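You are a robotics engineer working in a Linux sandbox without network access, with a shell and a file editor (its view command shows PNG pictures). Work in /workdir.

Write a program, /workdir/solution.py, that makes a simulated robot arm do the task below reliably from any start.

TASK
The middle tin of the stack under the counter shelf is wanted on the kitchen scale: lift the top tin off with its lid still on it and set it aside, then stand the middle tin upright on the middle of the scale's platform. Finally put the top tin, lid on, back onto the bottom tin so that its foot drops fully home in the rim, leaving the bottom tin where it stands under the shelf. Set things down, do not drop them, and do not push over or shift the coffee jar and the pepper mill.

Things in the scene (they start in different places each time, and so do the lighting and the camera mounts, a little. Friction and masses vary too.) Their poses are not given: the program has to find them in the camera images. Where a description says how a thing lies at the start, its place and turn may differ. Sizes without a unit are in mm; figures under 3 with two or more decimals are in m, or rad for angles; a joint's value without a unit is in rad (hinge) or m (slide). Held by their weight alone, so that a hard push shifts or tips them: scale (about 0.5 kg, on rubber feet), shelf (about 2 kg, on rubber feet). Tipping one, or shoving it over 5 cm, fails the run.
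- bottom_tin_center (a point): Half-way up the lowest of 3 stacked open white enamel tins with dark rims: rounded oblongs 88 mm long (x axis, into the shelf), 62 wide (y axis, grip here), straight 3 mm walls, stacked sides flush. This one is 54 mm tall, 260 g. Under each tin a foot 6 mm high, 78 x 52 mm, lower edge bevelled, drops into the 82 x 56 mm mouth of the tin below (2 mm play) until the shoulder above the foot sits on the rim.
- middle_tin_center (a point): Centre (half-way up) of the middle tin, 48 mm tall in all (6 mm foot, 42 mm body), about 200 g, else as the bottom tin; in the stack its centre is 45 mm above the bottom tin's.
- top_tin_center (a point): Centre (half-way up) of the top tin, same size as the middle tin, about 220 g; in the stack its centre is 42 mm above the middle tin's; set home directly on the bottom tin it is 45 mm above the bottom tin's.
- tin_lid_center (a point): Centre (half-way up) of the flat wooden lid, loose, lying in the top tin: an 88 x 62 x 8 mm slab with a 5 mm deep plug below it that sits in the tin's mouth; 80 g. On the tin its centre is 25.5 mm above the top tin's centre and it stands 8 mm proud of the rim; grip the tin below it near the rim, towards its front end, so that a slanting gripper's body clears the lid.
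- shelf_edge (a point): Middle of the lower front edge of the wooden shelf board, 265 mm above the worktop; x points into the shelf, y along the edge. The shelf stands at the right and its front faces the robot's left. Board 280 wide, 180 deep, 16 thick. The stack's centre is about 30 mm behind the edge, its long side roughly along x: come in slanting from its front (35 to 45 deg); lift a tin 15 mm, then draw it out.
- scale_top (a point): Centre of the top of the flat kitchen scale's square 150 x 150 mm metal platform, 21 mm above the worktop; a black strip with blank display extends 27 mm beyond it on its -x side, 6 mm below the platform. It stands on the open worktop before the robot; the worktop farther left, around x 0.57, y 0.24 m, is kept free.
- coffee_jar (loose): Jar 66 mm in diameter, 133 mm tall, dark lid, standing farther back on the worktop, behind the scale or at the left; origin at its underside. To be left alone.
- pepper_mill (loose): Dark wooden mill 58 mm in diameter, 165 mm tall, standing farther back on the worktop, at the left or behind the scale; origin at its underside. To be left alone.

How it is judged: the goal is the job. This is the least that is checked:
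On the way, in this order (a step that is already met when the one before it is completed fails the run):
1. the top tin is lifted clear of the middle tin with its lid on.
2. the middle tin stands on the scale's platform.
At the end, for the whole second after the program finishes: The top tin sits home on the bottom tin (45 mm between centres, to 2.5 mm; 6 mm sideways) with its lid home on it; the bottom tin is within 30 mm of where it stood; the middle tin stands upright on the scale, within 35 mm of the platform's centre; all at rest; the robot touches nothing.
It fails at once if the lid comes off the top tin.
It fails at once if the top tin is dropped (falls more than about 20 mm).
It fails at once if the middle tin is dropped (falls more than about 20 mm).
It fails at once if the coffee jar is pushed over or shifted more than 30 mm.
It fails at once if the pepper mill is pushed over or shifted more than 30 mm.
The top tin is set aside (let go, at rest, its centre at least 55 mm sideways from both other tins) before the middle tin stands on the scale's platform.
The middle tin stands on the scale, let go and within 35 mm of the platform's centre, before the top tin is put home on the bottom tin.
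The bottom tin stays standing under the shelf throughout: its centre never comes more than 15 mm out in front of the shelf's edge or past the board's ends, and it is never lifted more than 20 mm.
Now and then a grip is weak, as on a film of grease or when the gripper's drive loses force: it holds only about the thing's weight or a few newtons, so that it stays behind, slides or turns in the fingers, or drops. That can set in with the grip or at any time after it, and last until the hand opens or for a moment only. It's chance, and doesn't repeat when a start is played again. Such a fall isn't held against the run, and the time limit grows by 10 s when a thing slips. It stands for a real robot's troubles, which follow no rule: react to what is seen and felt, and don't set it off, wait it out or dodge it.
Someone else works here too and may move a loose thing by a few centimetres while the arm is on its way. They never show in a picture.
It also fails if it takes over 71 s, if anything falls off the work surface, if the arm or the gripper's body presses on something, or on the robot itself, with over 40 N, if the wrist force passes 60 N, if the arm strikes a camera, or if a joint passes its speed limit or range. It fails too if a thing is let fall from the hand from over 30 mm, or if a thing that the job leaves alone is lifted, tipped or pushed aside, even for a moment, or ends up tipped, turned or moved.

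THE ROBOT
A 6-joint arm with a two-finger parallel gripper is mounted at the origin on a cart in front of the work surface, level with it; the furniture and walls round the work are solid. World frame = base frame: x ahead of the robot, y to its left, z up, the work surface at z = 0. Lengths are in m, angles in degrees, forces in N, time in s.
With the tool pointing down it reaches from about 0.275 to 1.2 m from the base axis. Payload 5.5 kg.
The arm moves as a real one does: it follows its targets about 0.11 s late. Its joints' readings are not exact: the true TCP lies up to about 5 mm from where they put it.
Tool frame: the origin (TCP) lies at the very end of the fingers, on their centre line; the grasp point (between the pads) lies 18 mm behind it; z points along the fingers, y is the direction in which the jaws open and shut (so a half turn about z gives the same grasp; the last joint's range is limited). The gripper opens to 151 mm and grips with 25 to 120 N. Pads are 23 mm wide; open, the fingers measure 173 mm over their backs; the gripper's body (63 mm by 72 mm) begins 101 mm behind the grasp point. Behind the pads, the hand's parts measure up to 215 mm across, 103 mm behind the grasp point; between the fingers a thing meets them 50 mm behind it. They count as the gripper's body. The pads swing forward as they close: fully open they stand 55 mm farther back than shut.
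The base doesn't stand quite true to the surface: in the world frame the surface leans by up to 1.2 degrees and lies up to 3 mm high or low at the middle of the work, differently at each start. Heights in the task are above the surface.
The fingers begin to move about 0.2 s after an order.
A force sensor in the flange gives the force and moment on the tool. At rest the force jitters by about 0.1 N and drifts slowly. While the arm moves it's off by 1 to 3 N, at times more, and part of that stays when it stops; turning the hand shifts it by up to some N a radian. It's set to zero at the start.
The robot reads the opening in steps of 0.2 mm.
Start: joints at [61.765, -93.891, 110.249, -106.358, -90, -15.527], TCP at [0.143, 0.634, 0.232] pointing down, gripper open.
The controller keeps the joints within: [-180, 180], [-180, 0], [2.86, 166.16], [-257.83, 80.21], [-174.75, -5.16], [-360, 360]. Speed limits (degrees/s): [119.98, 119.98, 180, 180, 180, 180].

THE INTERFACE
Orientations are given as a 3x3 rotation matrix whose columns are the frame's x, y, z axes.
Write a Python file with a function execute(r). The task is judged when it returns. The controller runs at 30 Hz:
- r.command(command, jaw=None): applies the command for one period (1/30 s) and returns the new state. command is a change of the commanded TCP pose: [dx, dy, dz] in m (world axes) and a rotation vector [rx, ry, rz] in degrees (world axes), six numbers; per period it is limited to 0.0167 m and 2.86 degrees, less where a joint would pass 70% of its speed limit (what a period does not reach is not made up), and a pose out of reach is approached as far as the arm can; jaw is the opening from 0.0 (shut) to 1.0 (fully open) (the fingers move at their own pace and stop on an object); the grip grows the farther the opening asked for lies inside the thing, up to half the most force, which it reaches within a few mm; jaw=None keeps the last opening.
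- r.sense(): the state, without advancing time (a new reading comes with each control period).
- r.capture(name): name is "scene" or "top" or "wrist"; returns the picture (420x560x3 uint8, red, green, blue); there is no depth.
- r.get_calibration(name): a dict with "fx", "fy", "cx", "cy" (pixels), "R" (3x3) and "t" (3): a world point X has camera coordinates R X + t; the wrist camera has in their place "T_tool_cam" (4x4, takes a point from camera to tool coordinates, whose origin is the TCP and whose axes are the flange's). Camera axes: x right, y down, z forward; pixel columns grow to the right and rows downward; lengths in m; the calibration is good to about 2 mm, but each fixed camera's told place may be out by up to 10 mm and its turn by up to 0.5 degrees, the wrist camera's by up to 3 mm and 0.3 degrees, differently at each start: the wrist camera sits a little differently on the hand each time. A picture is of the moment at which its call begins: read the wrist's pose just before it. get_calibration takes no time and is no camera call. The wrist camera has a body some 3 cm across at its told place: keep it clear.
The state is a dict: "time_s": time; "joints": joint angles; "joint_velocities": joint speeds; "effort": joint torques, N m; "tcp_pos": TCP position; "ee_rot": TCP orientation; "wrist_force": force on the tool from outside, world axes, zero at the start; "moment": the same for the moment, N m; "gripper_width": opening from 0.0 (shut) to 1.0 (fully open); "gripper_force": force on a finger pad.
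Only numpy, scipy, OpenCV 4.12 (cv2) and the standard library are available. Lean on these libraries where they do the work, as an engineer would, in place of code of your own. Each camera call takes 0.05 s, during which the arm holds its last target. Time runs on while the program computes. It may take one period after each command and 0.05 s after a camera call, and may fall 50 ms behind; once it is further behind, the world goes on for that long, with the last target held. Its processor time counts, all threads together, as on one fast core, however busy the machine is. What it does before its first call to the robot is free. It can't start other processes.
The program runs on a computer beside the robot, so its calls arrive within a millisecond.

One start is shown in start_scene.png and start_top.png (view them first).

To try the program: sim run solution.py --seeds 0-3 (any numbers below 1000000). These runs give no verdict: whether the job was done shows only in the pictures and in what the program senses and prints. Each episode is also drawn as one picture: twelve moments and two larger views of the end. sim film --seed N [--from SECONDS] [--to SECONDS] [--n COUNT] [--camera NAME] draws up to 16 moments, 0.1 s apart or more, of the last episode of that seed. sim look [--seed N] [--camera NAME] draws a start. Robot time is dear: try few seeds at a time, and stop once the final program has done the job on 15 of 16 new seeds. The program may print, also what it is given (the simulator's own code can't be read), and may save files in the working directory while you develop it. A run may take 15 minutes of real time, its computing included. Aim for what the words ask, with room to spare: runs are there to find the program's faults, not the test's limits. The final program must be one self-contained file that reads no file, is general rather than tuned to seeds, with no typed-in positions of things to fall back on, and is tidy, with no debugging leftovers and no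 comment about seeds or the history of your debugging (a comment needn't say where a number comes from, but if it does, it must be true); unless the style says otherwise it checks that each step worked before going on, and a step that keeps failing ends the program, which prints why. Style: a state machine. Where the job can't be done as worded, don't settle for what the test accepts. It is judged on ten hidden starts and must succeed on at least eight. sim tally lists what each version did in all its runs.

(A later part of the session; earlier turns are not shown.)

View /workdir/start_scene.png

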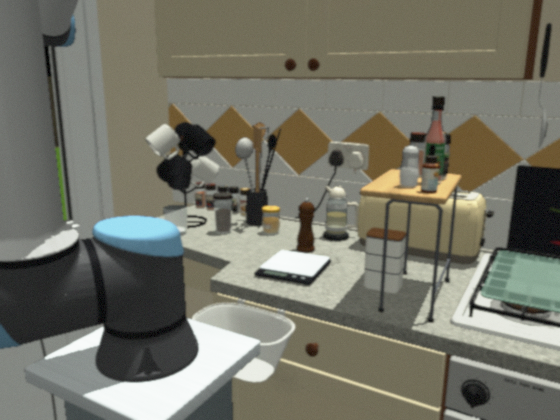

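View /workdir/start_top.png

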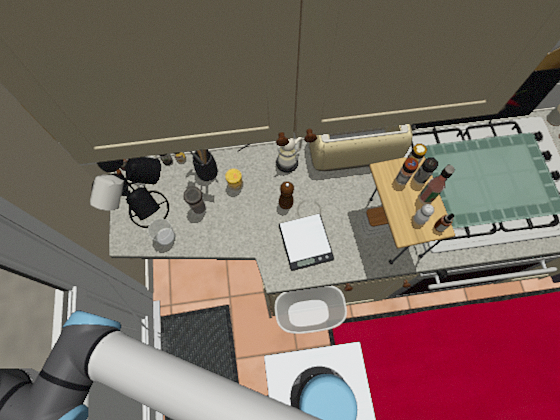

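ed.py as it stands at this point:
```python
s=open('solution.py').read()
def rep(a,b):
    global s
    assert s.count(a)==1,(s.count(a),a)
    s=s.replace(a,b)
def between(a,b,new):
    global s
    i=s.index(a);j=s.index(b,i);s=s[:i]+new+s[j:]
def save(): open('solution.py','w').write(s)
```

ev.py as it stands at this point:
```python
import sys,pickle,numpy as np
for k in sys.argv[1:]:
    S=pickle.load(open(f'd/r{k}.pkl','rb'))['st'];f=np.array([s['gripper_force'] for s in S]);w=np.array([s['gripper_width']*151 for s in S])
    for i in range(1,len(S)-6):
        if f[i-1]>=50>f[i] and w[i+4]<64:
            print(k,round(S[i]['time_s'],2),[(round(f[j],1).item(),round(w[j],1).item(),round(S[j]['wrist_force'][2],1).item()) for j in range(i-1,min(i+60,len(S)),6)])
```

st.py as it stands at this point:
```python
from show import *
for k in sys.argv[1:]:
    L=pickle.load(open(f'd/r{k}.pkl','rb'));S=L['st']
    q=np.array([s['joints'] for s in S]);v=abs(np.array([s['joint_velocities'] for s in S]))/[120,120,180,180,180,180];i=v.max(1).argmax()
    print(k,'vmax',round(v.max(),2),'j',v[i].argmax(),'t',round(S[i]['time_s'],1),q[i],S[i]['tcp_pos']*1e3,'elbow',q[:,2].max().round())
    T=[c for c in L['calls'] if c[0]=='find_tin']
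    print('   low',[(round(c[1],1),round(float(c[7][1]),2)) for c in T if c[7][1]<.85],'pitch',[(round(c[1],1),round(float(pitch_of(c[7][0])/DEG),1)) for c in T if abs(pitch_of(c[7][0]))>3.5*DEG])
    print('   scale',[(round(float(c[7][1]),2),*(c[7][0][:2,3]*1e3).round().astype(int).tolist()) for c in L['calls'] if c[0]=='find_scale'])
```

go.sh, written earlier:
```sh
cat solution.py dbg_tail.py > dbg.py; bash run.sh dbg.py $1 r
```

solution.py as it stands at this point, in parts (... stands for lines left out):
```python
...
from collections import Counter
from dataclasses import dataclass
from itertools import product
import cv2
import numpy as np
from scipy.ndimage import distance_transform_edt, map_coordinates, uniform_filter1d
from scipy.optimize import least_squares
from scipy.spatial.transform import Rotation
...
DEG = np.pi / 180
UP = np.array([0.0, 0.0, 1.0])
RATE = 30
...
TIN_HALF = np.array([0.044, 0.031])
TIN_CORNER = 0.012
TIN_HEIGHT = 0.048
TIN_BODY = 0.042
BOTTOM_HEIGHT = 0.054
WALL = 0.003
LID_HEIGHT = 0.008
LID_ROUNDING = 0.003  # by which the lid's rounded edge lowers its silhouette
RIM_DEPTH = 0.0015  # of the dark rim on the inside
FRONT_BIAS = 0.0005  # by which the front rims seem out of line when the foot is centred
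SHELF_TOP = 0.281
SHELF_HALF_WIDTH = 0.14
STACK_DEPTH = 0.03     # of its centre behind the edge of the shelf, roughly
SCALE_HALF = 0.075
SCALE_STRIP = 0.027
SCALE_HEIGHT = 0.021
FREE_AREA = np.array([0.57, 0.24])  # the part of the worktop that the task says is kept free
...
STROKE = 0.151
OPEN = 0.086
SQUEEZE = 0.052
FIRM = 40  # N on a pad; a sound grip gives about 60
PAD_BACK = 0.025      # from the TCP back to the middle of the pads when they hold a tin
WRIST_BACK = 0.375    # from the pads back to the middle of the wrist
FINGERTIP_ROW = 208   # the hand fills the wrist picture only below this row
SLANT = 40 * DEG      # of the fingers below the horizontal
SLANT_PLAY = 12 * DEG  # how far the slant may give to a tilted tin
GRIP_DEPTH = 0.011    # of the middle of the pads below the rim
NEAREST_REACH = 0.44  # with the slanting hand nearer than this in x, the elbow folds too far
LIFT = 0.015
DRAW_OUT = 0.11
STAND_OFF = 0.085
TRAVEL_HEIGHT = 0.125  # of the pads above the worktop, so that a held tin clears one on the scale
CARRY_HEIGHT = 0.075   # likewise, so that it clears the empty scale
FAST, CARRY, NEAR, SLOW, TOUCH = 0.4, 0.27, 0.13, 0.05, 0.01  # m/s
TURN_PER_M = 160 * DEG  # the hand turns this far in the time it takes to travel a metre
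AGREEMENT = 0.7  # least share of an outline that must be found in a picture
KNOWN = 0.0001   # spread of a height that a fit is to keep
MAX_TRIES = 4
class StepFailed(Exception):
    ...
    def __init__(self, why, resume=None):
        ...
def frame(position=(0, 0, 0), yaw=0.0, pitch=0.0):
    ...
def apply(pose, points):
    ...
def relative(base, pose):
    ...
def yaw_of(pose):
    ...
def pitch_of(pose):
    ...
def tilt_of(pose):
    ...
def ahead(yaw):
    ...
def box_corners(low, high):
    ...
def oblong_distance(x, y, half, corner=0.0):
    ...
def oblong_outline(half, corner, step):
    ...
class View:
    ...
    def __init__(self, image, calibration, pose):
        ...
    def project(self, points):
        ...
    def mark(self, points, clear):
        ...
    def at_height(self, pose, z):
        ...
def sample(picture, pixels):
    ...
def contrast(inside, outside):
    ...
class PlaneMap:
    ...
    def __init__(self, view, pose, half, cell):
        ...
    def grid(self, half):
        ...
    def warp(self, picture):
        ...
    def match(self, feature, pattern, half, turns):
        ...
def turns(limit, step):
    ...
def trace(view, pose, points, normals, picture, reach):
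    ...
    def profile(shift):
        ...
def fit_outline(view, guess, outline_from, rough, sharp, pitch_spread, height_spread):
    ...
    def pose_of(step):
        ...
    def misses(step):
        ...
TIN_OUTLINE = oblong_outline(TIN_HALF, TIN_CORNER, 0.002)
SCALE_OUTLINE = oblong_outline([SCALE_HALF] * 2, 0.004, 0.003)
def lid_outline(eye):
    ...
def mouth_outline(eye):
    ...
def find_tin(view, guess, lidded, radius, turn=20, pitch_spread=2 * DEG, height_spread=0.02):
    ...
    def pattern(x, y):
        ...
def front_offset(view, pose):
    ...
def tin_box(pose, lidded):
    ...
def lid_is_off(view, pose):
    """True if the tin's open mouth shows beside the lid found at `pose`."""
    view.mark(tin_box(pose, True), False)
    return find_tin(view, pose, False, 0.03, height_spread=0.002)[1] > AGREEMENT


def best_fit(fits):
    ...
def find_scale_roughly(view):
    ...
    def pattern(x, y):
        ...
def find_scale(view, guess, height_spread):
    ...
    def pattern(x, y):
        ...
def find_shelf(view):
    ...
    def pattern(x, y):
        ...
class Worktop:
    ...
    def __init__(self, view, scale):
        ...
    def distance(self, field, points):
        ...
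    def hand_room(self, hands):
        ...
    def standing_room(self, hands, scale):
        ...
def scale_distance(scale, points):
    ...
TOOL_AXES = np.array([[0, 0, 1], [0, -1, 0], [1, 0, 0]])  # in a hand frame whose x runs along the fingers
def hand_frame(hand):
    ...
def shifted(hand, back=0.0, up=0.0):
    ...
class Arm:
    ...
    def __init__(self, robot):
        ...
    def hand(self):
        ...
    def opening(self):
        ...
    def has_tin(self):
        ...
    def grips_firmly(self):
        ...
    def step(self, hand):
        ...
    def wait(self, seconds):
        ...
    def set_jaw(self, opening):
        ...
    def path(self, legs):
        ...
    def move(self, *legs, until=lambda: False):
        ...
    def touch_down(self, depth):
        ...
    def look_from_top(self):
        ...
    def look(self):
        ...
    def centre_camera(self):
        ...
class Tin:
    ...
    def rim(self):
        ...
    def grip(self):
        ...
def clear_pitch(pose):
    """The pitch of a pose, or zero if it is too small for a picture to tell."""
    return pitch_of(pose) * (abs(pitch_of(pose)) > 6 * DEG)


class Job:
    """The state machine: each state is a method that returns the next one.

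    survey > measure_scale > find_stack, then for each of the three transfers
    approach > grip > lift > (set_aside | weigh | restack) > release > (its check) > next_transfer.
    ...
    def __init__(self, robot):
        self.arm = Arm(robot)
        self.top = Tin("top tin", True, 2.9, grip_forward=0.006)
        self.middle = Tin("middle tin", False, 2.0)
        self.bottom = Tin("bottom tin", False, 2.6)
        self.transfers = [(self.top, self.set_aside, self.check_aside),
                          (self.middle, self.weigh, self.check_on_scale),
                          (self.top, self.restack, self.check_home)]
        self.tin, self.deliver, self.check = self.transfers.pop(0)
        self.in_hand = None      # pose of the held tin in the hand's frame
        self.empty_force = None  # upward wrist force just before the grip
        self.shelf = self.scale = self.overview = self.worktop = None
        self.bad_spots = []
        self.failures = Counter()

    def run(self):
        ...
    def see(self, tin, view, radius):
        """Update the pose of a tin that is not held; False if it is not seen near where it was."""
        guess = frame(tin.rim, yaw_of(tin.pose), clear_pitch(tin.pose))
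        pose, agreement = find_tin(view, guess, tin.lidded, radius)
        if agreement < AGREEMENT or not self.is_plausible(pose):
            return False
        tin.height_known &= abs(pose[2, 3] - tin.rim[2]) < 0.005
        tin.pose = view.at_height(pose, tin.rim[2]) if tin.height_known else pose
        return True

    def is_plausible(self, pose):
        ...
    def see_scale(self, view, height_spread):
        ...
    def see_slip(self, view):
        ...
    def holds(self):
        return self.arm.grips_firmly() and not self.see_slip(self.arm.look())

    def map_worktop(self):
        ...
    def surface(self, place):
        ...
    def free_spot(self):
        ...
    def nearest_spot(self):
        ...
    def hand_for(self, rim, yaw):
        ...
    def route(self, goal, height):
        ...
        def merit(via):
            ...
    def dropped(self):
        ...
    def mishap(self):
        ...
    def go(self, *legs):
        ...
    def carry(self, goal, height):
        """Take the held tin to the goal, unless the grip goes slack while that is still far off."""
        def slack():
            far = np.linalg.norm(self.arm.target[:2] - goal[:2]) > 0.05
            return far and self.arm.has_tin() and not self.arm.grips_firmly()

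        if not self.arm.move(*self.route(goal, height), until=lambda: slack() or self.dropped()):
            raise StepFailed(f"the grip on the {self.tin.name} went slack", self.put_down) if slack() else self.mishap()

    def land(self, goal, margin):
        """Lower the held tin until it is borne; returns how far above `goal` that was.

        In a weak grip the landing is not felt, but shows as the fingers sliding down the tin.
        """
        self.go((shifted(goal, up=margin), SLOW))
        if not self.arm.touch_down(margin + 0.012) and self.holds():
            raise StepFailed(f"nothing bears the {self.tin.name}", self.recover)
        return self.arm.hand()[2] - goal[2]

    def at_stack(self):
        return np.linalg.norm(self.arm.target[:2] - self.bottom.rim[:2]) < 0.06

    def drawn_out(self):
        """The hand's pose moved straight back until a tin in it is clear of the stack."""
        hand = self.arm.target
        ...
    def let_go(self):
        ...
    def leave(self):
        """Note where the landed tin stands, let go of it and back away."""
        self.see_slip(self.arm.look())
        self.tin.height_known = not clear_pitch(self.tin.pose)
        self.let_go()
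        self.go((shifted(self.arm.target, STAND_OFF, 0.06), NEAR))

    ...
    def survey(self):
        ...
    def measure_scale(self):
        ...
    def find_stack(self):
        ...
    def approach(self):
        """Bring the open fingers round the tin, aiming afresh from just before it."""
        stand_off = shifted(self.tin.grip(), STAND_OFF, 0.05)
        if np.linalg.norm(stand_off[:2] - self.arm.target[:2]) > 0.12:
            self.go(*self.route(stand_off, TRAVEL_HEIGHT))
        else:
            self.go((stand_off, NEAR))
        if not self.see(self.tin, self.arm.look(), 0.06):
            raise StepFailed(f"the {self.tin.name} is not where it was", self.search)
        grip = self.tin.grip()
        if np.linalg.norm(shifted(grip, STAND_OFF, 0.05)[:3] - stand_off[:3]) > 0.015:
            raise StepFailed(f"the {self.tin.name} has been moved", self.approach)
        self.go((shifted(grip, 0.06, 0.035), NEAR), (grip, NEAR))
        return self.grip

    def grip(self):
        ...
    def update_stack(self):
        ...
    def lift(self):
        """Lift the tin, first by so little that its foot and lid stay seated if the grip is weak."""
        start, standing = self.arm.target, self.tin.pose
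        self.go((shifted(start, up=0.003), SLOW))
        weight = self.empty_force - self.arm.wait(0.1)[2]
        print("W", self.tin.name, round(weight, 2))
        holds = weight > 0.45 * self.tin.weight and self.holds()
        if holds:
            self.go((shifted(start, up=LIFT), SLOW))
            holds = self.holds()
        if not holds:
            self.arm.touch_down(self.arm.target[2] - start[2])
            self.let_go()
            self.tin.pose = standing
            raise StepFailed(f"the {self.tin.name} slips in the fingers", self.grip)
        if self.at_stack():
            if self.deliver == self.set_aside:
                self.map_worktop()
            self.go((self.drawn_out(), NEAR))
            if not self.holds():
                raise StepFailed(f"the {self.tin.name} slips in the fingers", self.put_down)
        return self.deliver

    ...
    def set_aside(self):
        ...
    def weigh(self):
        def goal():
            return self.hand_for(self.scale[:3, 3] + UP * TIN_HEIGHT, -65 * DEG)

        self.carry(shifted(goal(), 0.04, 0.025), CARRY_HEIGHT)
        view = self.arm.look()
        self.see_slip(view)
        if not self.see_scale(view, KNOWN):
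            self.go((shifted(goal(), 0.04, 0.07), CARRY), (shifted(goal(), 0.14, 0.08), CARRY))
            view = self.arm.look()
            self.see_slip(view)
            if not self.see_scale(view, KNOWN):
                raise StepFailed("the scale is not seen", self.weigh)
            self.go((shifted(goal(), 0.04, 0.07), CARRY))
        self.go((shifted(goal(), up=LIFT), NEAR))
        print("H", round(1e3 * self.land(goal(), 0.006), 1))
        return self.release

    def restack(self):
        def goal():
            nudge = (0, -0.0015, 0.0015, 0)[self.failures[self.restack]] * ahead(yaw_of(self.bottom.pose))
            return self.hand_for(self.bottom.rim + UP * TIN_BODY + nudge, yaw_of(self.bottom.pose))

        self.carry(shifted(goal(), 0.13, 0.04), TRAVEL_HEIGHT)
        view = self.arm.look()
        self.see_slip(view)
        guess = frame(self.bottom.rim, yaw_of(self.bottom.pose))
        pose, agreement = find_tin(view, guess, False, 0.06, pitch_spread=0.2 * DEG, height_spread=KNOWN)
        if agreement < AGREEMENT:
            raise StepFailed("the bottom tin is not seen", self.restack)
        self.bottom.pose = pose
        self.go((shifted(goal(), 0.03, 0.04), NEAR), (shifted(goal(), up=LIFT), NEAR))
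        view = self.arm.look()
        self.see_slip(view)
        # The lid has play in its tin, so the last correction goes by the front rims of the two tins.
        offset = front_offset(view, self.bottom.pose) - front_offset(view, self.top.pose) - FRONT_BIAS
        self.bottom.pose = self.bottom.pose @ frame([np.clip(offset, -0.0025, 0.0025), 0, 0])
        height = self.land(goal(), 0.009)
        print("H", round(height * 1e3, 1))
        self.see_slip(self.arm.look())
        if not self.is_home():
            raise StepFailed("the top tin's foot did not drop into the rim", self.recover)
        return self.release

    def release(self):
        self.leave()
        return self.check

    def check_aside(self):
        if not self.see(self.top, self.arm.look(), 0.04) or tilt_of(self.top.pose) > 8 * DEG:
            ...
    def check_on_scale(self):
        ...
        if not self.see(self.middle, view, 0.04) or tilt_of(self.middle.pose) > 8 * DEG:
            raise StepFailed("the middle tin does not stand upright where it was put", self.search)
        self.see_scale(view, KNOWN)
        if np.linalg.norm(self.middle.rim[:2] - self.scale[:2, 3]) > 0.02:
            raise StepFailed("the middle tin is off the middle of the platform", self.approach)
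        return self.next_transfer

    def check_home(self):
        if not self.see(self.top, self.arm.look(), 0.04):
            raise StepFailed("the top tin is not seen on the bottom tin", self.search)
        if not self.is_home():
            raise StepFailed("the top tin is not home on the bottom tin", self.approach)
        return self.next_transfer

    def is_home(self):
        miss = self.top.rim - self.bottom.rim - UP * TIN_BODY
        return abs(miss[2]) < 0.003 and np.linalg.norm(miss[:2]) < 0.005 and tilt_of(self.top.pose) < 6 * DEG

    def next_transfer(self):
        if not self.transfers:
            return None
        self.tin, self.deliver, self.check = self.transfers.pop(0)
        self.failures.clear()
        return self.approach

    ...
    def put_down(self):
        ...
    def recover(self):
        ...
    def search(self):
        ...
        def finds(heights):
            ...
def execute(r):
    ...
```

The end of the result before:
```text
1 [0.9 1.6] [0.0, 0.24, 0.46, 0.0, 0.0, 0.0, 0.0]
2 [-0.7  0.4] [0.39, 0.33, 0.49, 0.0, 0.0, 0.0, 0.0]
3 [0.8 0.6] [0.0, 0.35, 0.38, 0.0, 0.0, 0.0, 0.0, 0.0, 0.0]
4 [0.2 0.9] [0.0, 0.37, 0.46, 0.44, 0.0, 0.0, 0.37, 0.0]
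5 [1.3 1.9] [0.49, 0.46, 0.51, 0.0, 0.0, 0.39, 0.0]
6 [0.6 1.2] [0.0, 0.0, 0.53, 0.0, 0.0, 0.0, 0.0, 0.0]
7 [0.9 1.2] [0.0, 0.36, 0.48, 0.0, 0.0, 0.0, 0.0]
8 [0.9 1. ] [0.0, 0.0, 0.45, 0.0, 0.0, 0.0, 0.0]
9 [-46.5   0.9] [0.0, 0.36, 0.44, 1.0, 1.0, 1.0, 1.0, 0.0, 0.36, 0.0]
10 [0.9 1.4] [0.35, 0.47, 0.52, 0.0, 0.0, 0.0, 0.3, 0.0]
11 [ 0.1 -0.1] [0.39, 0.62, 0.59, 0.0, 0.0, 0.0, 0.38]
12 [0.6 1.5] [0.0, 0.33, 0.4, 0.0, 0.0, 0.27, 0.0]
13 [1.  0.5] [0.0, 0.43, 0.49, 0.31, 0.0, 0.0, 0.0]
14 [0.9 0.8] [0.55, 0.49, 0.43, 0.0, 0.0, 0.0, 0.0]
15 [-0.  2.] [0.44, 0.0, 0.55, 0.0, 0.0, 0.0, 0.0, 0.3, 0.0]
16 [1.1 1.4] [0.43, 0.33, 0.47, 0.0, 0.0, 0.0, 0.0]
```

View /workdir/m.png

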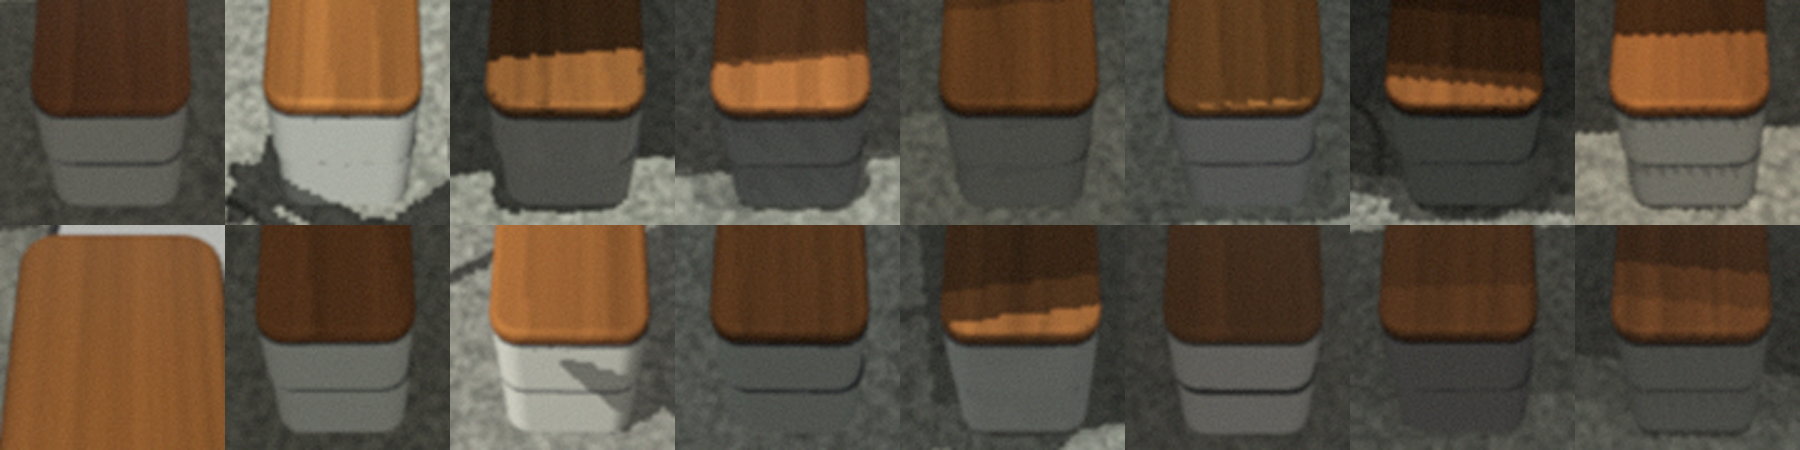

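```bash
cd /workdir; python3 - <<'E'
from ed import *
rep('height_spread=0.002)[1] > AGREEMENT','height_spread=0.002)[1] > 0.85')
rep('        print("W", self.tin.name, round(weight, 2))\n','')
between('    def land(self','    def at_stack','''    def land(self, rim, yaw, margin):
        """Lower the held tin, feeling for the last `margin`; returns how far above `rim` it is borne.

        In a weak grip the landing may not be felt, but shows as the fingers sliding down the tin.
        """
        self.see_slip(self.arm.look())
        self.go((shifted(self.hand_for(rim, yaw), up=margin), SLOW))
        felt = self.arm.touch_down(margin + 0.012)
        if not self.see_slip(self.arm.look()) and not felt:
            raise StepFailed(f"nothing bears the {self.tin.name}", self.recover)
        return self.tin.rim[2] - rim[2]

''')
rep('''        """Note where the landed tin stands, let go of it and back away."""
        self.see_slip(self.arm.look())
''','''        """Let go of the landed tin and back away."""
''')
rep('''        self.see_slip(self.arm.look())
        height = self.land(self.hand_for(rim, spot[3]), 0.013)
        print("H", round(height * 1e3, 1))
        if height > 0.012:''','''        if self.land(rim, spot[3], 0.013) > 0.012:''')
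rep('''        print("H", round(1e3 * self.land(goal(), 0.006), 1))
''','''        self.land(self.scale[:3, 3] + UP * TIN_HEIGHT, SCALE_YAW, 0.007)
''')
rep('UP * TIN_HEIGHT, -65 * DEG)','UP * TIN_HEIGHT, SCALE_YAW)')
rep('GRIP_DEPTH = ','SCALE_YAW = -65 * DEG  # of the hand over the scale, which keeps the wrist away from the base\nGRIP_DEPTH = ')
between('    def restack(self)','    def release(self)','''    def restack(self):
        """Bring the top tin before the stack, find the bottom tin afresh and move in above it."""
        self.carry(shifted(self.hand_for(*self.home()), 0.13, 0.04), TRAVEL_HEIGHT)
        view = self.arm.look()
        self.see_slip(view)
        pose, agreement = find_tin(view, self.bottom.pose, False, 0.06, pitch_spread=0.2 * DEG, height_spread=KNOWN)
        if agreement < AGREEMENT:
            raise StepFailed("the bottom tin is not seen", self.restack)
        self.bottom.pose = pose
        goal = self.hand_for(*self.home())
        self.go((shifted(goal, 0.03, 0.04), NEAR), (shifted(goal, up=LIFT), NEAR))
        return self.seat

    def seat(self):
        """Line up the two front rims, since the lid has play in its tin, and sink the foot home."""
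        view = self.arm.look()
        self.see_slip(view)
        tries = self.failures[self.seat]
        offset = front_offset(view, self.bottom.pose) - front_offset(view, self.top.pose) - FRONT_BIAS
        offset = np.clip(offset, -0.0025, 0.0025) + (0, -0.001, 0.001)[tries % 3]
        rim, yaw = self.home()
        if self.land(rim + offset * ahead(yaw), yaw, 0.009) > (0.004 if tries else 0.0025):
            self.go((shifted(self.hand_for(rim, yaw), up=LIFT), SLOW))
            raise StepFailed("the top tin's foot did not drop into the rim", self.recover if tries else self.seat)
        return self.release

''')
rep('    def at_stack(self):','''    def home(self):
        """The middle of the top tin's rim, and its yaw, when it sits home on the bottom tin."""
        return self.bottom.rim + UP * TIN_BODY, yaw_of(self.bottom.pose)

    def at_stack(self):''')
between('    def check_home(self)','    def next_transfer','''    def check_home(self):
        """Seen from the same stand-off, the lid must now be one tin's body lower than at first."""
        self.top.height_known = False
        if not self.see(self.top, self.arm.look(), 0.04):
            raise StepFailed("the top tin is not seen on the bottom tin", self.search)
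        too_high = self.top.rim[2] - (self.first_height - TIN_BODY)
        if too_high > 0.002 or np.linalg.norm(self.top.rim[:2] - self.bottom.rim[:2]) > 0.005:
            raise StepFailed("the top tin is not home on the bottom tin", self.approach)
        return self.next_transfer

''')
rep('''        self.go((shifted(grip, 0.06, 0.035), NEAR), (grip, NEAR))
''','''        if self.first_height is None:
            self.first_height = self.top.rim[2]
        self.go((shifted(grip, 0.06, 0.035), NEAR), (grip, NEAR))
''')
rep('        self.shelf = self.scale =','        self.first_height = None  # of the top tin on the full stack, as seen from the stand-off\n        self.shelf = self.scale =')
rep('''        tin.height_known &= ''','''        if tin.lidded and lid_is_off(view, pose):
            raise StepFailed("the lid is off its seat in the top tin")
        tin.height_known &= ''')
rep('''        self.see_scale(view, KNOWN)
        if np.linalg''','''        view.mark(tin_box(self.middle.pose, False), False)
        self.see_scale(view, KNOWN)
        if np.linalg''')
rep('''        self.see_slip(self.arm.look())
        self.land(self.hand_for(rim, spot[3]), 0.008)''','''        self.land(rim, spot[3], 0.008)''')
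rep('(set_aside | weigh | restack) > release > (its check) > next_transfer.','(set_aside | weigh | restack > seat) > release > (check) > next_transfer.')
rep('''            raise StepFailed(f"the grip on the {self.tin.name} went slack", self.put_down) if slack() else self.mishap()
''','''            if slack():
                raise StepFailed(f"the grip on the {self.tin.name} went slack", self.put_down)
            raise self.mishap()
''')
import ed,re; ed.s=re.sub(r'(\S) {2,}# ',r'\1  # ',ed.s)
save()
E
cat >> dbg_tail.py <<'E'
_land=Job.land
def land(s,*a):
    h=_land(s,*a); print('H',round(h*1e3,1)); return h
Job.land=land
_nt=Job.next_transfer
def next_transfer(s):
    if not s.transfers: print('END dz',round((s.top.rim[2]-s.first_height+.042)*1e3,1),'xy',((s.top.rim-s.bottom.rim)[:2]*1e3).round(1),'scale',((s.middle.rim-s.scale[:3,3])*1e3).round(1))
    return _nt(s)
Job.next_transfer=next_transfer
E
sed -n 1,66p solution.py; sed -n '/^# -* the job/,$p' solution.py | head -330; awk 'length>120' solution.py; python3 -m pyflakes solution.py
```

```bash
cd /workdir; bash go.sh 9-9 | grep -v drawn; bash go.sh 17-21 | grep -v drawn; python3 ev.py 9 17 18 19 20 21; python3 st.py 9 17 18 19 20 21
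```

```text
"""Take the middle tin out of a stack under a shelf, stand it on the scale, restack the top tin.

The top camera gives the rough layout. The wrist camera measures each tin just before it is
gripped, in the hand, and after it is let go. Tins are lowered until the force sensor feels
them land. Poses are 4x4 matrices; a tin's frame lies in the middle of its rim, x along its length.
Lengths are in m, angles in rad.
"""
from collections import Counter
from dataclasses import dataclass
from itertools import product

import cv2
import numpy as np
from scipy.ndimage import distance_transform_edt, map_coordinates, uniform_filter1d
from scipy.optimize import least_squares
from scipy.spatial.transform import Rotation

cv2.setNumThreads(1)
DEG = np.pi / 180
UP = np.array([0.0, 0.0, 1.0])
RATE = 30

# The things.
TIN_HALF = np.array([0.044, 0.031])
TIN_CORNER = 0.012
TIN_HEIGHT = 0.048
TIN_BODY = 0.042
BOTTOM_HEIGHT = 0.054
WALL = 0.003
LID_HEIGHT = 0.008
LID_ROUNDING = 0.003  # by which the lid's rounded edge lowers its silhouette
RIM_DEPTH = 0.0015  # of the dark rim on the inside
FRONT_BIAS = 0.0005  # by which the front rims seem out of line when the foot is centred
SHELF_TOP = 0.281
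SHELF_HALF_WIDTH = 0.14
STACK_DEPTH = 0.03  # of its centre behind the edge of the shelf, roughly
SCALE_HALF = 0.075
SCALE_STRIP = 0.027
SCALE_HEIGHT = 0.021
FREE_AREA = np.array([0.57, 0.24])  # the part of the worktop that the task says is kept free

# The hand.
STROKE = 0.151
OPEN = 0.086
SQUEEZE = 0.052
FIRM = 40  # N on a pad; a sound grip gives about 60
PAD_BACK = 0.025  # from the TCP back to the middle of the pads when they hold a tin
WRIST_BACK = 0.375  # from the pads back to the middle of the wrist
FINGERTIP_ROW = 208  # the hand fills the wrist picture only below this row
SLANT = 40 * DEG  # of the fingers below the horizontal
SLANT_PLAY = 12 * DEG  # how far the slant may give to a tilted tin
SCALE_YAW = -65 * DEG  # of the hand over the scale, which keeps the wrist away from the base
GRIP_DEPTH = 0.011  # of the middle of the pads below the rim
NEAREST_REACH = 0.44  # with the slanting hand nearer than this in x, the elbow folds too far
LIFT = 0.015
DRAW_OUT = 0.11
STAND_OFF = 0.085
TRAVEL_HEIGHT = 0.125  # of the pads above the worktop, so that a held tin clears one on the scale
CARRY_HEIGHT = 0.075  # likewise, so that it clears the empty scale
FAST, CARRY, NEAR, SLOW, TOUCH = 0.4, 0.27, 0.13, 0.05, 0.01  # m/s
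TURN_PER_M = 160 * DEG  # the hand turns this far in the time it takes to travel a metre
AGREEMENT = 0.7  # least share of an outline that must be found in a picture
KNOWN = 0.0001  # spread of a height that a fit is to keep
MAX_TRIES = 4


# ---------------------------------------------------------------- the job

@dataclass(eq=False)
class Tin:
    name: str
    lidded: bool
    weight: float  # N, roughly
    grip_forward: float = 0.0  # how far towards its front end it is gripped
    pose: np.ndarray = None  # where it was last seen
    height_known: bool = False  # better than one picture can tell

    @property
    def rim(self):
        return self.pose[:3, 3]

    def grip(self):
        slant = SLANT + np.clip(clear_pitch(self.pose), -SLANT_PLAY, SLANT_PLAY)
        return np.r_[apply(self.pose, [-self.grip_forward, 0, -GRIP_DEPTH]), yaw_of(self.pose), slant]


def clear_pitch(pose):
    """The pitch of a pose, or zero if it is too small for a picture to tell."""
    return pitch_of(pose) * (abs(pitch_of(pose)) > 6 * DEG)


class Job:
    """The state machine: each state is a method that returns the next one.

    survey > measure_scale > find_stack, then for each of the three transfers
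    approach > grip > lift > (set_aside | weigh | restack > seat) > release > (check) > next_transfer.
    A state that fails names the state to try again from, often `recover` or `search`.
    """

    def __init__(self, robot):
        self.arm = Arm(robot)
        self.top = Tin("top tin", True, 2.9, grip_forward=0.006)
        self.middle = Tin("middle tin", False, 2.0)
        self.bottom = Tin("bottom tin", False, 2.6)
        self.transfers = [(self.top, self.set_aside, self.check_aside),
                          (self.middle, self.weigh, self.check_on_scale),
                          (self.top, self.restack, self.check_home)]
        self.tin, self.deliver, self.check = self.transfers.pop(0)
        self.in_hand = None  # pose of the held tin in the hand's frame
        self.empty_force = None  # upward wrist force just before the grip
        self.first_height = None  # of the top tin on the full stack, as seen from the stand-off
        self.shelf = self.scale = self.overview = self.worktop = None
        self.bad_spots = []
        self.failures = Counter()

    def run(self):
        state = self.survey
        while state:
            try:
                state = state()
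            except StepFailed as failure:
                self.failures[state] += 1
                if failure.resume is None or self.failures[state] >= MAX_TRIES:
                    print(f"Stopped in {state.__name__}: {failure}")
                    return
                print(f"{self.arm.state['time_s']:.1f} s, {state.__name__}: {failure}; trying again")
                state = failure.resume
        print("Done: the middle tin is on the scale and the top tin is home on the bottom tin.")

    # ------------------------------------------------------------ looking

    def see(self, tin, view, radius):
        """Update the pose of a tin that is not held; False if it is not seen near where it was."""
        guess = frame(tin.rim, yaw_of(tin.pose), clear_pitch(tin.pose))
        pose, agreement = find_tin(view, guess, tin.lidded, radius)
        if agreement < AGREEMENT or not self.is_plausible(pose):
            return False
        if tin.lidded and lid_is_off(view, pose):
            raise StepFailed("the lid is off its seat in the top tin")
        tin.height_known &= abs(pose[2, 3] - tin.rim[2]) < 0.005
        tin.pose = view.at_height(pose, tin.rim[2]) if tin.height_known else pose
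        return True

    def is_plausible(self, pose):
        """False for a find that is really the bottom tin, or a lid with no tin under it."""
        rim = pose[:3, 3]
        return self.bottom.pose is None or (np.linalg.norm(rim - self.bottom.rim) > TIN_BODY / 2
                                            and rim[2] - self.surface(rim) > 0.75 * TIN_HEIGHT)

    def see_scale(self, view, height_spread):
        pose, agreement = find_scale(view, frame(self.scale[:3, 3], yaw_of(self.scale)), height_spread)
        if agreement >= AGREEMENT:
            self.scale = pose
        return agreement >= AGREEMENT

    def see_slip(self, view):
        """Update the held tin's place in the hand and mark it in the view; True if it has slipped."""
        hand = hand_frame(self.arm.hand())
        expected = self.tin.pose = hand @ self.in_hand
        pose, agreement = find_tin(view, expected, self.tin.lidded, 0.02, 0)
        if agreement < 0.8:
            turned = (hand @ frame(pitch=pitch) @ self.in_hand for pitch in turns(30, 15))
            pose, agreement = best_fit(find_tin(view, guess, self.tin.lidded, 0.03, 0) for guess in turned)
        if agreement < AGREEMENT or not self.arm.has_tin():
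            raise StepFailed(f"the {self.tin.name} is not seen in the hand", self.recover)
        level = view.at_height(pose, expected[2, 3])
        slipped = (self.arm.grip_dipped or tilt_of(relative(expected, pose)) > 5 * DEG
                   or abs(pose[2, 3] - expected[2, 3]) > 0.0025
                   or np.linalg.norm(level[:3, 3] - expected[:3, 3]) > 0.0015)
        self.arm.grip_dipped = False
        self.tin.pose = pose if slipped else frame(level[:3, 3], yaw_of(pose), pitch_of(expected))
        self.in_hand = relative(hand, self.tin.pose)
        view.mark(tin_box(self.tin.pose, self.tin.lidded), False)
        return slipped

    def holds(self):
        return self.arm.grips_firmly() and not self.see_slip(self.arm.look())

    def map_worktop(self):
        """Refresh the scale's pose and the map of the worktop, where the arm does not hide them."""
        view = self.arm.look_from_top()
        pose, agreement = find_scale(view, self.scale, KNOWN)
        if agreement > 0.9 and np.linalg.norm(pose[:2, 3] - self.scale[:2, 3]) < 0.05:
            self.scale = pose
        view.image = np.where(view.clear[..., None] > 0, view.image, self.overview)
        self.overview, self.worktop = view.image, Worktop(view, self.scale)

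    # ------------------------------------------------------------ planning and moving

    def surface(self, place):
        """Height of the worktop at a place, from the heights of the scale and the stack."""
        base = self.scale[:3, 3] - UP * SCALE_HEIGHT
        span = self.bottom.rim - UP * BOTTOM_HEIGHT - base
        return base[2] + span[2] * (place[:2] - base[:2]) @ span[:2] / (span[:2] @ span[:2] + 0.02)

    def free_spot(self):
        """The hand pose in the free area that leaves most room all round."""
        choices = product(np.arange(0, 0.105, 0.01), np.arange(-0.06, 0.065, 0.01), (-35, -15))
        hands = np.array([[dx, dy, 0, yaw * DEG, SLANT] for dx, dy, yaw in choices])
        cost = 0.1 * np.linalg.norm(hands[:, :2], axis=1) + 0.005 * hands[:, 3]
        hands[:, :2] += FREE_AREA
        room = np.min([self.worktop.standing_room(hands, self.scale),
                       *(np.linalg.norm(hands[:, :2] - spot, axis=1) for spot in self.bad_spots)], axis=0)
        return hands[np.argmax(np.minimum(room, 0.06) - cost)]

    def nearest_spot(self):
        """The nearest place in the open at which the held tin can stand, or None."""
        steps = np.arange(-0.24, 0.25, 0.015)
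        hands = self.arm.target + [[dx, dy, 0, 0, 0] for dx, dy in product(steps, steps)]
        usable = (self.worktop.standing_room(hands, self.scale) > 0.03) & (hands[:, 0] > NEAREST_REACH)
        usable &= apply(np.linalg.inv(self.shelf), hands[:, :3])[:, 0] < -0.07
        for other in {self.top, self.middle, self.bottom} - {self.tin}:
            usable &= np.linalg.norm(hands[:, :2] - other.rim[:2], axis=1) > DRAW_OUT
        return min(hands[usable], key=lambda hand: np.linalg.norm(hand - self.arm.target), default=None)

    def hand_for(self, rim, yaw):
        """The hand pose that holds its tin level, with the middle of the rim at `rim`."""
        held = frame(pitch=SLANT) @ self.in_hand
        slant = SLANT - np.clip(clear_pitch(held), -SLANT_PLAY, SLANT_PLAY)
        hand = np.r_[0, 0, 0, yaw - yaw_of(held), slant]
        held = hand_frame(hand) @ self.in_hand
        hand[:3] = rim - held[:3, 3] + UP * TIN_HALF[0] * abs(np.sin(clear_pitch(held)))
        return hand

    def route(self, goal, height):
        """Legs to the goal at `height` or more, bent towards the robot as the standing things require."""
        start, end = (shifted(h, up=max(0, self.surface(h) + height - h[2])) for h in (self.arm.target, goal))

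        def merit(via):
            way = np.r_[np.linspace(start, via, 6)[2:], np.linspace(via, end, 6)[1:-2]]
            return min(0.06, *self.worktop.hand_room(way)) + 0.1 * via[0]

        via = max(((start + end) / 2 - [bend, 0, 0, 0, 0] for bend in (0, 0.03, 0.06)), key=merit)
        return [(hand, CARRY) for hand in (start, via, end, goal)]

    def dropped(self):
        return self.in_hand is not None and not self.arm.has_tin()

    def mishap(self):
        why = f"the {self.tin.name} slipped out of the hand" if self.dropped() else "the hand was held up on its way"
        return StepFailed(why, None if self.worktop is None else self.recover)

    def go(self, *legs):
        if not self.arm.move(*legs, until=self.dropped):
            raise self.mishap()

    def carry(self, goal, height):
        """Take the held tin to the goal, unless the grip goes slack while that is still far off."""
        def slack():
            far = np.linalg.norm(self.arm.target[:2] - goal[:2]) > 0.05
            return far and self.arm.has_tin() and not self.arm.grips_firmly()

        if not self.arm.move(*self.route(goal, height), until=lambda: slack() or self.dropped()):
            if slack():
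                raise StepFailed(f"the grip on the {self.tin.name} went slack", self.put_down)
            raise self.mishap()

    def land(self, rim, yaw, margin):
        """Lower the held tin, feeling for the last `margin`; returns how far above `rim` it is borne.

        In a weak grip the landing may not be felt, but shows as the fingers sliding down the tin.
        """
        self.see_slip(self.arm.look())
        self.go((shifted(self.hand_for(rim, yaw), up=margin), SLOW))
        felt = self.arm.touch_down(margin + 0.012)
        if not self.see_slip(self.arm.look()) and not felt:
            raise StepFailed(f"nothing bears the {self.tin.name}", self.recover)
        return self.tin.rim[2] - rim[2]

    def home(self):
        """The middle of the top tin's rim, and its yaw, when it sits home on the bottom tin."""
        return self.bottom.rim + UP * TIN_BODY, yaw_of(self.bottom.pose)

    def at_stack(self):
        return np.linalg.norm(self.arm.target[:2] - self.bottom.rim[:2]) < 0.06

    def drawn_out(self):
        """The hand's pose moved straight back until a tin in it is clear of the stack."""
        hand = self.arm.target
        gap = self.bottom.rim - hand[:3]
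        return shifted(hand, DRAW_OUT - gap @ ahead(hand[3])) if np.linalg.norm(gap[:2]) < DRAW_OUT else hand

    def let_go(self):
        self.arm.set_jaw(OPEN)
        self.in_hand = None

    def leave(self):
        """Let go of the landed tin and back away."""
        self.tin.height_known = not clear_pitch(self.tin.pose)
        self.let_go()
        self.go((shifted(self.arm.target, STAND_OFF, 0.06), NEAR))

    # ------------------------------------------------------------ states: getting the layout

    def survey(self):
        view = self.arm.look_from_top()
        self.shelf, self.scale, self.overview = find_shelf(view), find_scale_roughly(view), view.image
        if self.shelf is None or self.scale is None:
            raise StepFailed("the shelf or the scale is not seen from above", self.survey)
        return self.measure_scale

    def measure_scale(self):
        """Measure the scale closely, and by it bring the top camera in line with the wrist camera."""
        self.arm.jaw = OPEN / STROKE
        self.go((shifted(np.r_[self.scale[:3, 3], -60 * DEG, 50 * DEG], 0.16, 0.18), FAST))
        self.arm.centre_camera()
        view = self.arm.look_from_top()
        if not self.see_scale(self.arm.look(), 0.01):
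            raise StepFailed("the wrist camera does not see the scale", self.survey)
        from_top, agreement = find_scale(view, self.scale, KNOWN)
        if agreement >= AGREEMENT:
            self.arm.overhead_pose[:2, 3] += self.scale[:2, 3] - from_top[:2, 3]
        return self.find_stack

    def find_stack(self):
        self.top.pose = self.shelf @ frame([STACK_DEPTH, 0, BOTTOM_HEIGHT + 2 * TIN_BODY - SHELF_TOP])
        self.go((shifted(self.top.grip(), 0.12, 0.06), FAST))
        if not self.see(self.top, self.arm.look(), 0.09):
            raise StepFailed("the stack is not seen under the shelf", self.find_stack)
        self.bottom.pose = frame(-UP * 2 * TIN_BODY) @ self.top.pose
        self.middle.pose = frame(-UP * TIN_BODY) @ self.top.pose
        self.map_worktop()
        return self.approach

    # ------------------------------------------------------------ states: picking a tin up

    def approach(self):
        """Bring the open fingers round the tin, aiming afresh from just before it."""
        stand_off = shifted(self.tin.grip(), STAND_OFF, 0.05)
        if np.linalg.norm(stand_off[:2] - self.arm.target[:2]) > 0.12:
            self.go(*self.route(stand_off, TRAVEL_HEIGHT))
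        else:
            self.go((stand_off, NEAR))
        if not self.see(self.tin, self.arm.look(), 0.06):
            raise StepFailed(f"the {self.tin.name} is not where it was", self.search)
        grip = self.tin.grip()
        if np.linalg.norm(shifted(grip, STAND_OFF, 0.05)[:3] - stand_off[:3]) > 0.015:
            raise StepFailed(f"the {self.tin.name} has been moved", self.approach)
        if self.first_height is None:
            self.first_height = self.top.rim[2]
        self.go((shifted(grip, 0.06, 0.035), NEAR), (grip, NEAR))
        return self.grip

    def grip(self):
        tin = self.tin
        if not self.see(tin, self.arm.look(), 0.03):
            raise StepFailed(f"the {tin.name} is not seen between the fingers", self.recover)
        miss = abs(tin.grip() - self.arm.target)
        if miss[:3].max() > 0.01 or miss[3] > 8 * DEG:
            raise StepFailed(f"the {tin.name} has been moved", self.recover)
        if miss[:3].max() > 0.0015 or miss[3] > DEG:
            self.go((tin.grip(), SLOW))
        if self.at_stack() and not clear_pitch(tin.pose):
            self.update_stack()
        self.empty_force = self.arm.wait(0.1)[2]
        self.arm.set_jaw(SQUEEZE)
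        if not self.arm.has_tin():
            self.let_go()
            raise StepFailed(f"the fingers did not close on the {tin.name}", self.recover)
        self.in_hand = relative(hand_frame(self.arm.hand()), frame(tin.rim, yaw_of(tin.pose), clear_pitch(tin.pose)))
        self.see_slip(self.arm.look())
        return self.lift

    def update_stack(self):
        """Place the tins below by the one about to be gripped, if it still sits on them.

        The middle tin's sharp rim tells the height better than the lid did, so the difference
        also corrects the height of the top tin where it stands aside.
        """
        if self.deliver == self.restack:
            return
        bottom = frame(-UP * TIN_BODY * (2 if self.tin is self.top else 1)) @ self.tin.pose
        correction = bottom[2, 3] - self.bottom.rim[2]
        if abs(correction) < 0.005:
            self.bottom.pose = bottom
            if self.tin is self.top:
                self.middle.pose = frame(UP * TIN_BODY) @ bottom
            else:
                self.top.pose[2, 3] += correction

    def lift(self):
        """Lift the tin, first by so little that its foot and lid stay seated if the grip is weak."""
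        start, standing = self.arm.target, self.tin.pose
        self.go((shifted(start, up=0.003), SLOW))
        weight = self.empty_force - self.arm.wait(0.1)[2]
        holds = weight > 0.45 * self.tin.weight and self.holds()
        if holds:
            self.go((shifted(start, up=LIFT), SLOW))
            holds = self.holds()
        if not holds:
            self.arm.touch_down(self.arm.target[2] - start[2])
            self.let_go()
            self.tin.pose = standing
            raise StepFailed(f"the {self.tin.name} slips in the fingers", self.grip)
        if self.at_stack():
            if self.deliver == self.set_aside:
```

```text
seed 9: ran (54.57 s, 0.12 s of it while the program computed)
  peaks (forces smoothed over 0.04 s; joint_speed as a share of its limit): {'wrist_N': 7.14, 'joint_speed': 0.33}; upsets: ['scale was moved 22 mm at 4.2 s']
  printed:
    10.8 s, lift: the top tin slips in the fingers; trying again
    H 1.8
    28.8 s, lift: the middle tin slips in the fingers; trying again
    H 2.2
    H 0.5
    END dz -0.1 xy [0.1 0.3] scale [-0.2 -0.  50.1]
    Done: the middle tin is on the scale and the top tin is home on the bottom tin.
    mount 0.0031
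1 run
seed 17: ran (48.53 s, 0.07 s of it while the program computed)
  peaks (forces smoothed over 0.04 s; joint_speed as a share of its limit): {'wrist_N': 6.62, 'joint_speed': 0.32}
  printed:
    H 0.5
    H 0.0
    H 0.7
    END dz 0.7 xy [ 0.5 -0.9] scale [-0.8  0.9 48. ]
    Done: the middle tin is on the scale and the top tin is home on the bottom tin.
    mount 0.0047
seed 18: ran (49.5 s)
  peaks (forces smoothed over 0.04 s; joint_speed as a share of its limit): {'wrist_N': 6.26, 'joint_speed': 0.35}; upsets: ['scale was moved 35 mm at 4.0 s']
  printed:
    H 1.0
    H -0.7
    H 1.0
    END dz 0.8 xy [0.6 0.7] scale [-0.2  2.6 47.3]
    Done: the middle tin is on the scale and the top tin is home on the bottom tin.
    mount 0.0039
seed 19: ran (49.98 s, 0.07 s of it while the program computed)
  peaks (forces smoothed over 0.04 s; joint_speed as a share of its limit): {'wrist_N': 5.96, 'joint_speed': 0.33}
  printed:
    H 1.2
    H -1.0
    H 0.9
    END dz 1.0 xy [0.3 0.5] scale [-0.6  1.1 47. ]
    Done: the middle tin is on the scale and the top tin is home on the bottom tin.
    mount 0.0058
seed 20: ran (50.32 s)
  peaks (forces smoothed over 0.04 s; joint_speed as a share of its limit): {'wrist_N': 5.74, 'joint_speed': 0.29}; upsets: ['scale was moved 26 mm at 2.6 s']
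  printed:
    H 2.5
    H -0.8
    H 3.9
    45.3 s, seat: the top tin's foot did not drop into the rim; trying again
    H 3.9
    END dz 0.9 xy [ 1.2 -1.6] scale [ 0.2  0.7 47.2]
    Done: the middle tin is on the scale and the top tin is home on the bottom tin.
    mount 0.0044
seed 21: ran (63.45 s)
  peaks (forces smoothed over 0.04 s; joint_speed as a share of its limit): {'wrist_N': 6.65, 'joint_speed': 0.32}
  printed:
    12.7 s, lift: the top tin slips in the fingers; trying again
    17.1 s, lift: the top tin slips in the fingers; trying again
    H 3.1
    H 3.7
    H 1.9
    H 0.4
    END dz 0.6 xy [ 0.3 -1.4] scale [-0.7  0.9 49.9]
    Done: the middle tin is on the scale and the top tin is home on the bottom tin.
    mount 0.004
5 run
9 9.18 [(64.3, 61.1, 1.2), (10.9, 62.0, -2.1), (68.5, 60.9, -2.2), (68.5, 60.9, -2.9), (68.5, 60.9, -2.6), (68.7, 60.9, -0.0), (68.6, 60.9, -0.9), (0.0, 75.2, -0.4), (0.0, 86.1, -0.7), (0.0, 86.1, -0.6), (0.0, 86.1, -0.7)]
9 27.3 [(63.9, 60.9, 2.4), (5.7, 62.0, -1.0), (5.5, 62.0, -1.0), (5.5, 62.0, -1.4), (5.6, 62.0, -0.6), (5.8, 62.0, -0.2), (5.9, 62.0, 0.2), (0.0, 85.9, -0.3), (0.0, 86.1, -0.3), (0.0, 86.1, -0.5), (63.6, 60.9, 1.9)]
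9 vmax 0.33 j 0 t 4.4 [  10.9 -104.5  141.  -137.  -134.4   75.2] [486.9 -14.  175.9] elbow 155.0
   low [(5.3, 0.0), (6.4, 0.36), (7.8, 0.45), (10.8, 0.51), (22.3, 0.0), (40.9, 0.3), (42.4, 0.32), (53.1, 0.0)] pitch []
   scale [(1.0, 563, 23), (1.0, 570, 30), (0.0, 644, -13), (0.48, 542, 11), (0.94, 542, 12), (0.89, 543, 13)]
17 vmax 0.32 j 0 t 4.3 [  18.1 -103.9  138.6 -128.7 -134.8   84.4] [472.   40.7 176.3] elbow 146.0
   low [(5.2, 0.0), (6.3, 0.0), (7.8, 0.49), (19.1, 0.0), (35.2, 0.0), (36.6, 0.0), (47.1, 0.0)] pitch []
   scale [(1.0, 520, 48), (1.0, 505, 56), (0.0, 483, -14), (0.0, 553, 117), (1.0, 519, 48), (0.93, 519, 49)]
18 vmax 0.35 j 0 t 4.5 [  19.6 -100.3  133.3 -116.5 -134.6   99.2] [465.6  52.9 176.3] elbow 140.0
   low [(5.5, 0.0), (6.6, 0.0), (8.0, 0.51), (19.0, 0.0), (36.0, 0.0), (37.4, 0.0), (48.1, 0.0)] pitch []
   scale [(1.0, 485, 111), (1.0, 484, 116), (0.0, 498, 59), (1.0, 515, 125), (0.96, 516, 128), (0.96, 516, 128)]
19 vmax 0.33 j 0 t 4.4 [  12.1 -103.2  137.4 -127.6 -134.2   85.2] [480.3  -4.3 177.2] elbow 150.0
   low [(5.4, 0.37), (6.5, 0.37), (8.0, 0.49), (19.1, 0.0), (36.2, 0.0), (37.7, 0.0), (48.5, 0.0)] pitch []
   scale [(1.0, 485, 1), (1.0, 488, 15), (0.0, 426, 73), (0.8, 486, -2), (1.0, 484, 1), (0.91, 485, 1)]
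20 vmax 0.29 j 0 t 4.3 [  16.4 -106.   140.2 -128.8 -134.8   83.5] [458.3  22.9 176.4] elbow 150.0
   low [(5.1, 0.53), (6.2, 0.47), (7.7, 0.49), (18.8, 0.0), (34.9, 0.0), (36.4, 0.28), (49.0, 0.0)] pitch [(5.1, 5.6)]
   scale [(0.97, 496, 43), (1.0, 492, 33), (0.0, 420, -12), (0.0, 524, 102), (0.92, 495, 43), (0.9, 496, 43)]
21 vmax 0.32 j 0 t 4.5 [  16.8  -98.1  134.1 -129.  -135.1   85.8] [520.   42.7 176.1] elbow 142.0
   low [(5.4, 0.48), (6.5, 0.5), (8.0, 0.54), (12.7, 0.49), (22.8, 0.44), (24.3, 0.42), (33.5, 0.0), (50.0, 0.0), (51.4, 0.0), (62.1, 0.31)] pitch [(6.5, -5.5)]
   scale [(1.0, 525, 94), (1.0, 533, 103), (0.0, 514, 39), (0.84, 525, 93), (1.0, 524, 94), (0.94, 525, 94)]
```

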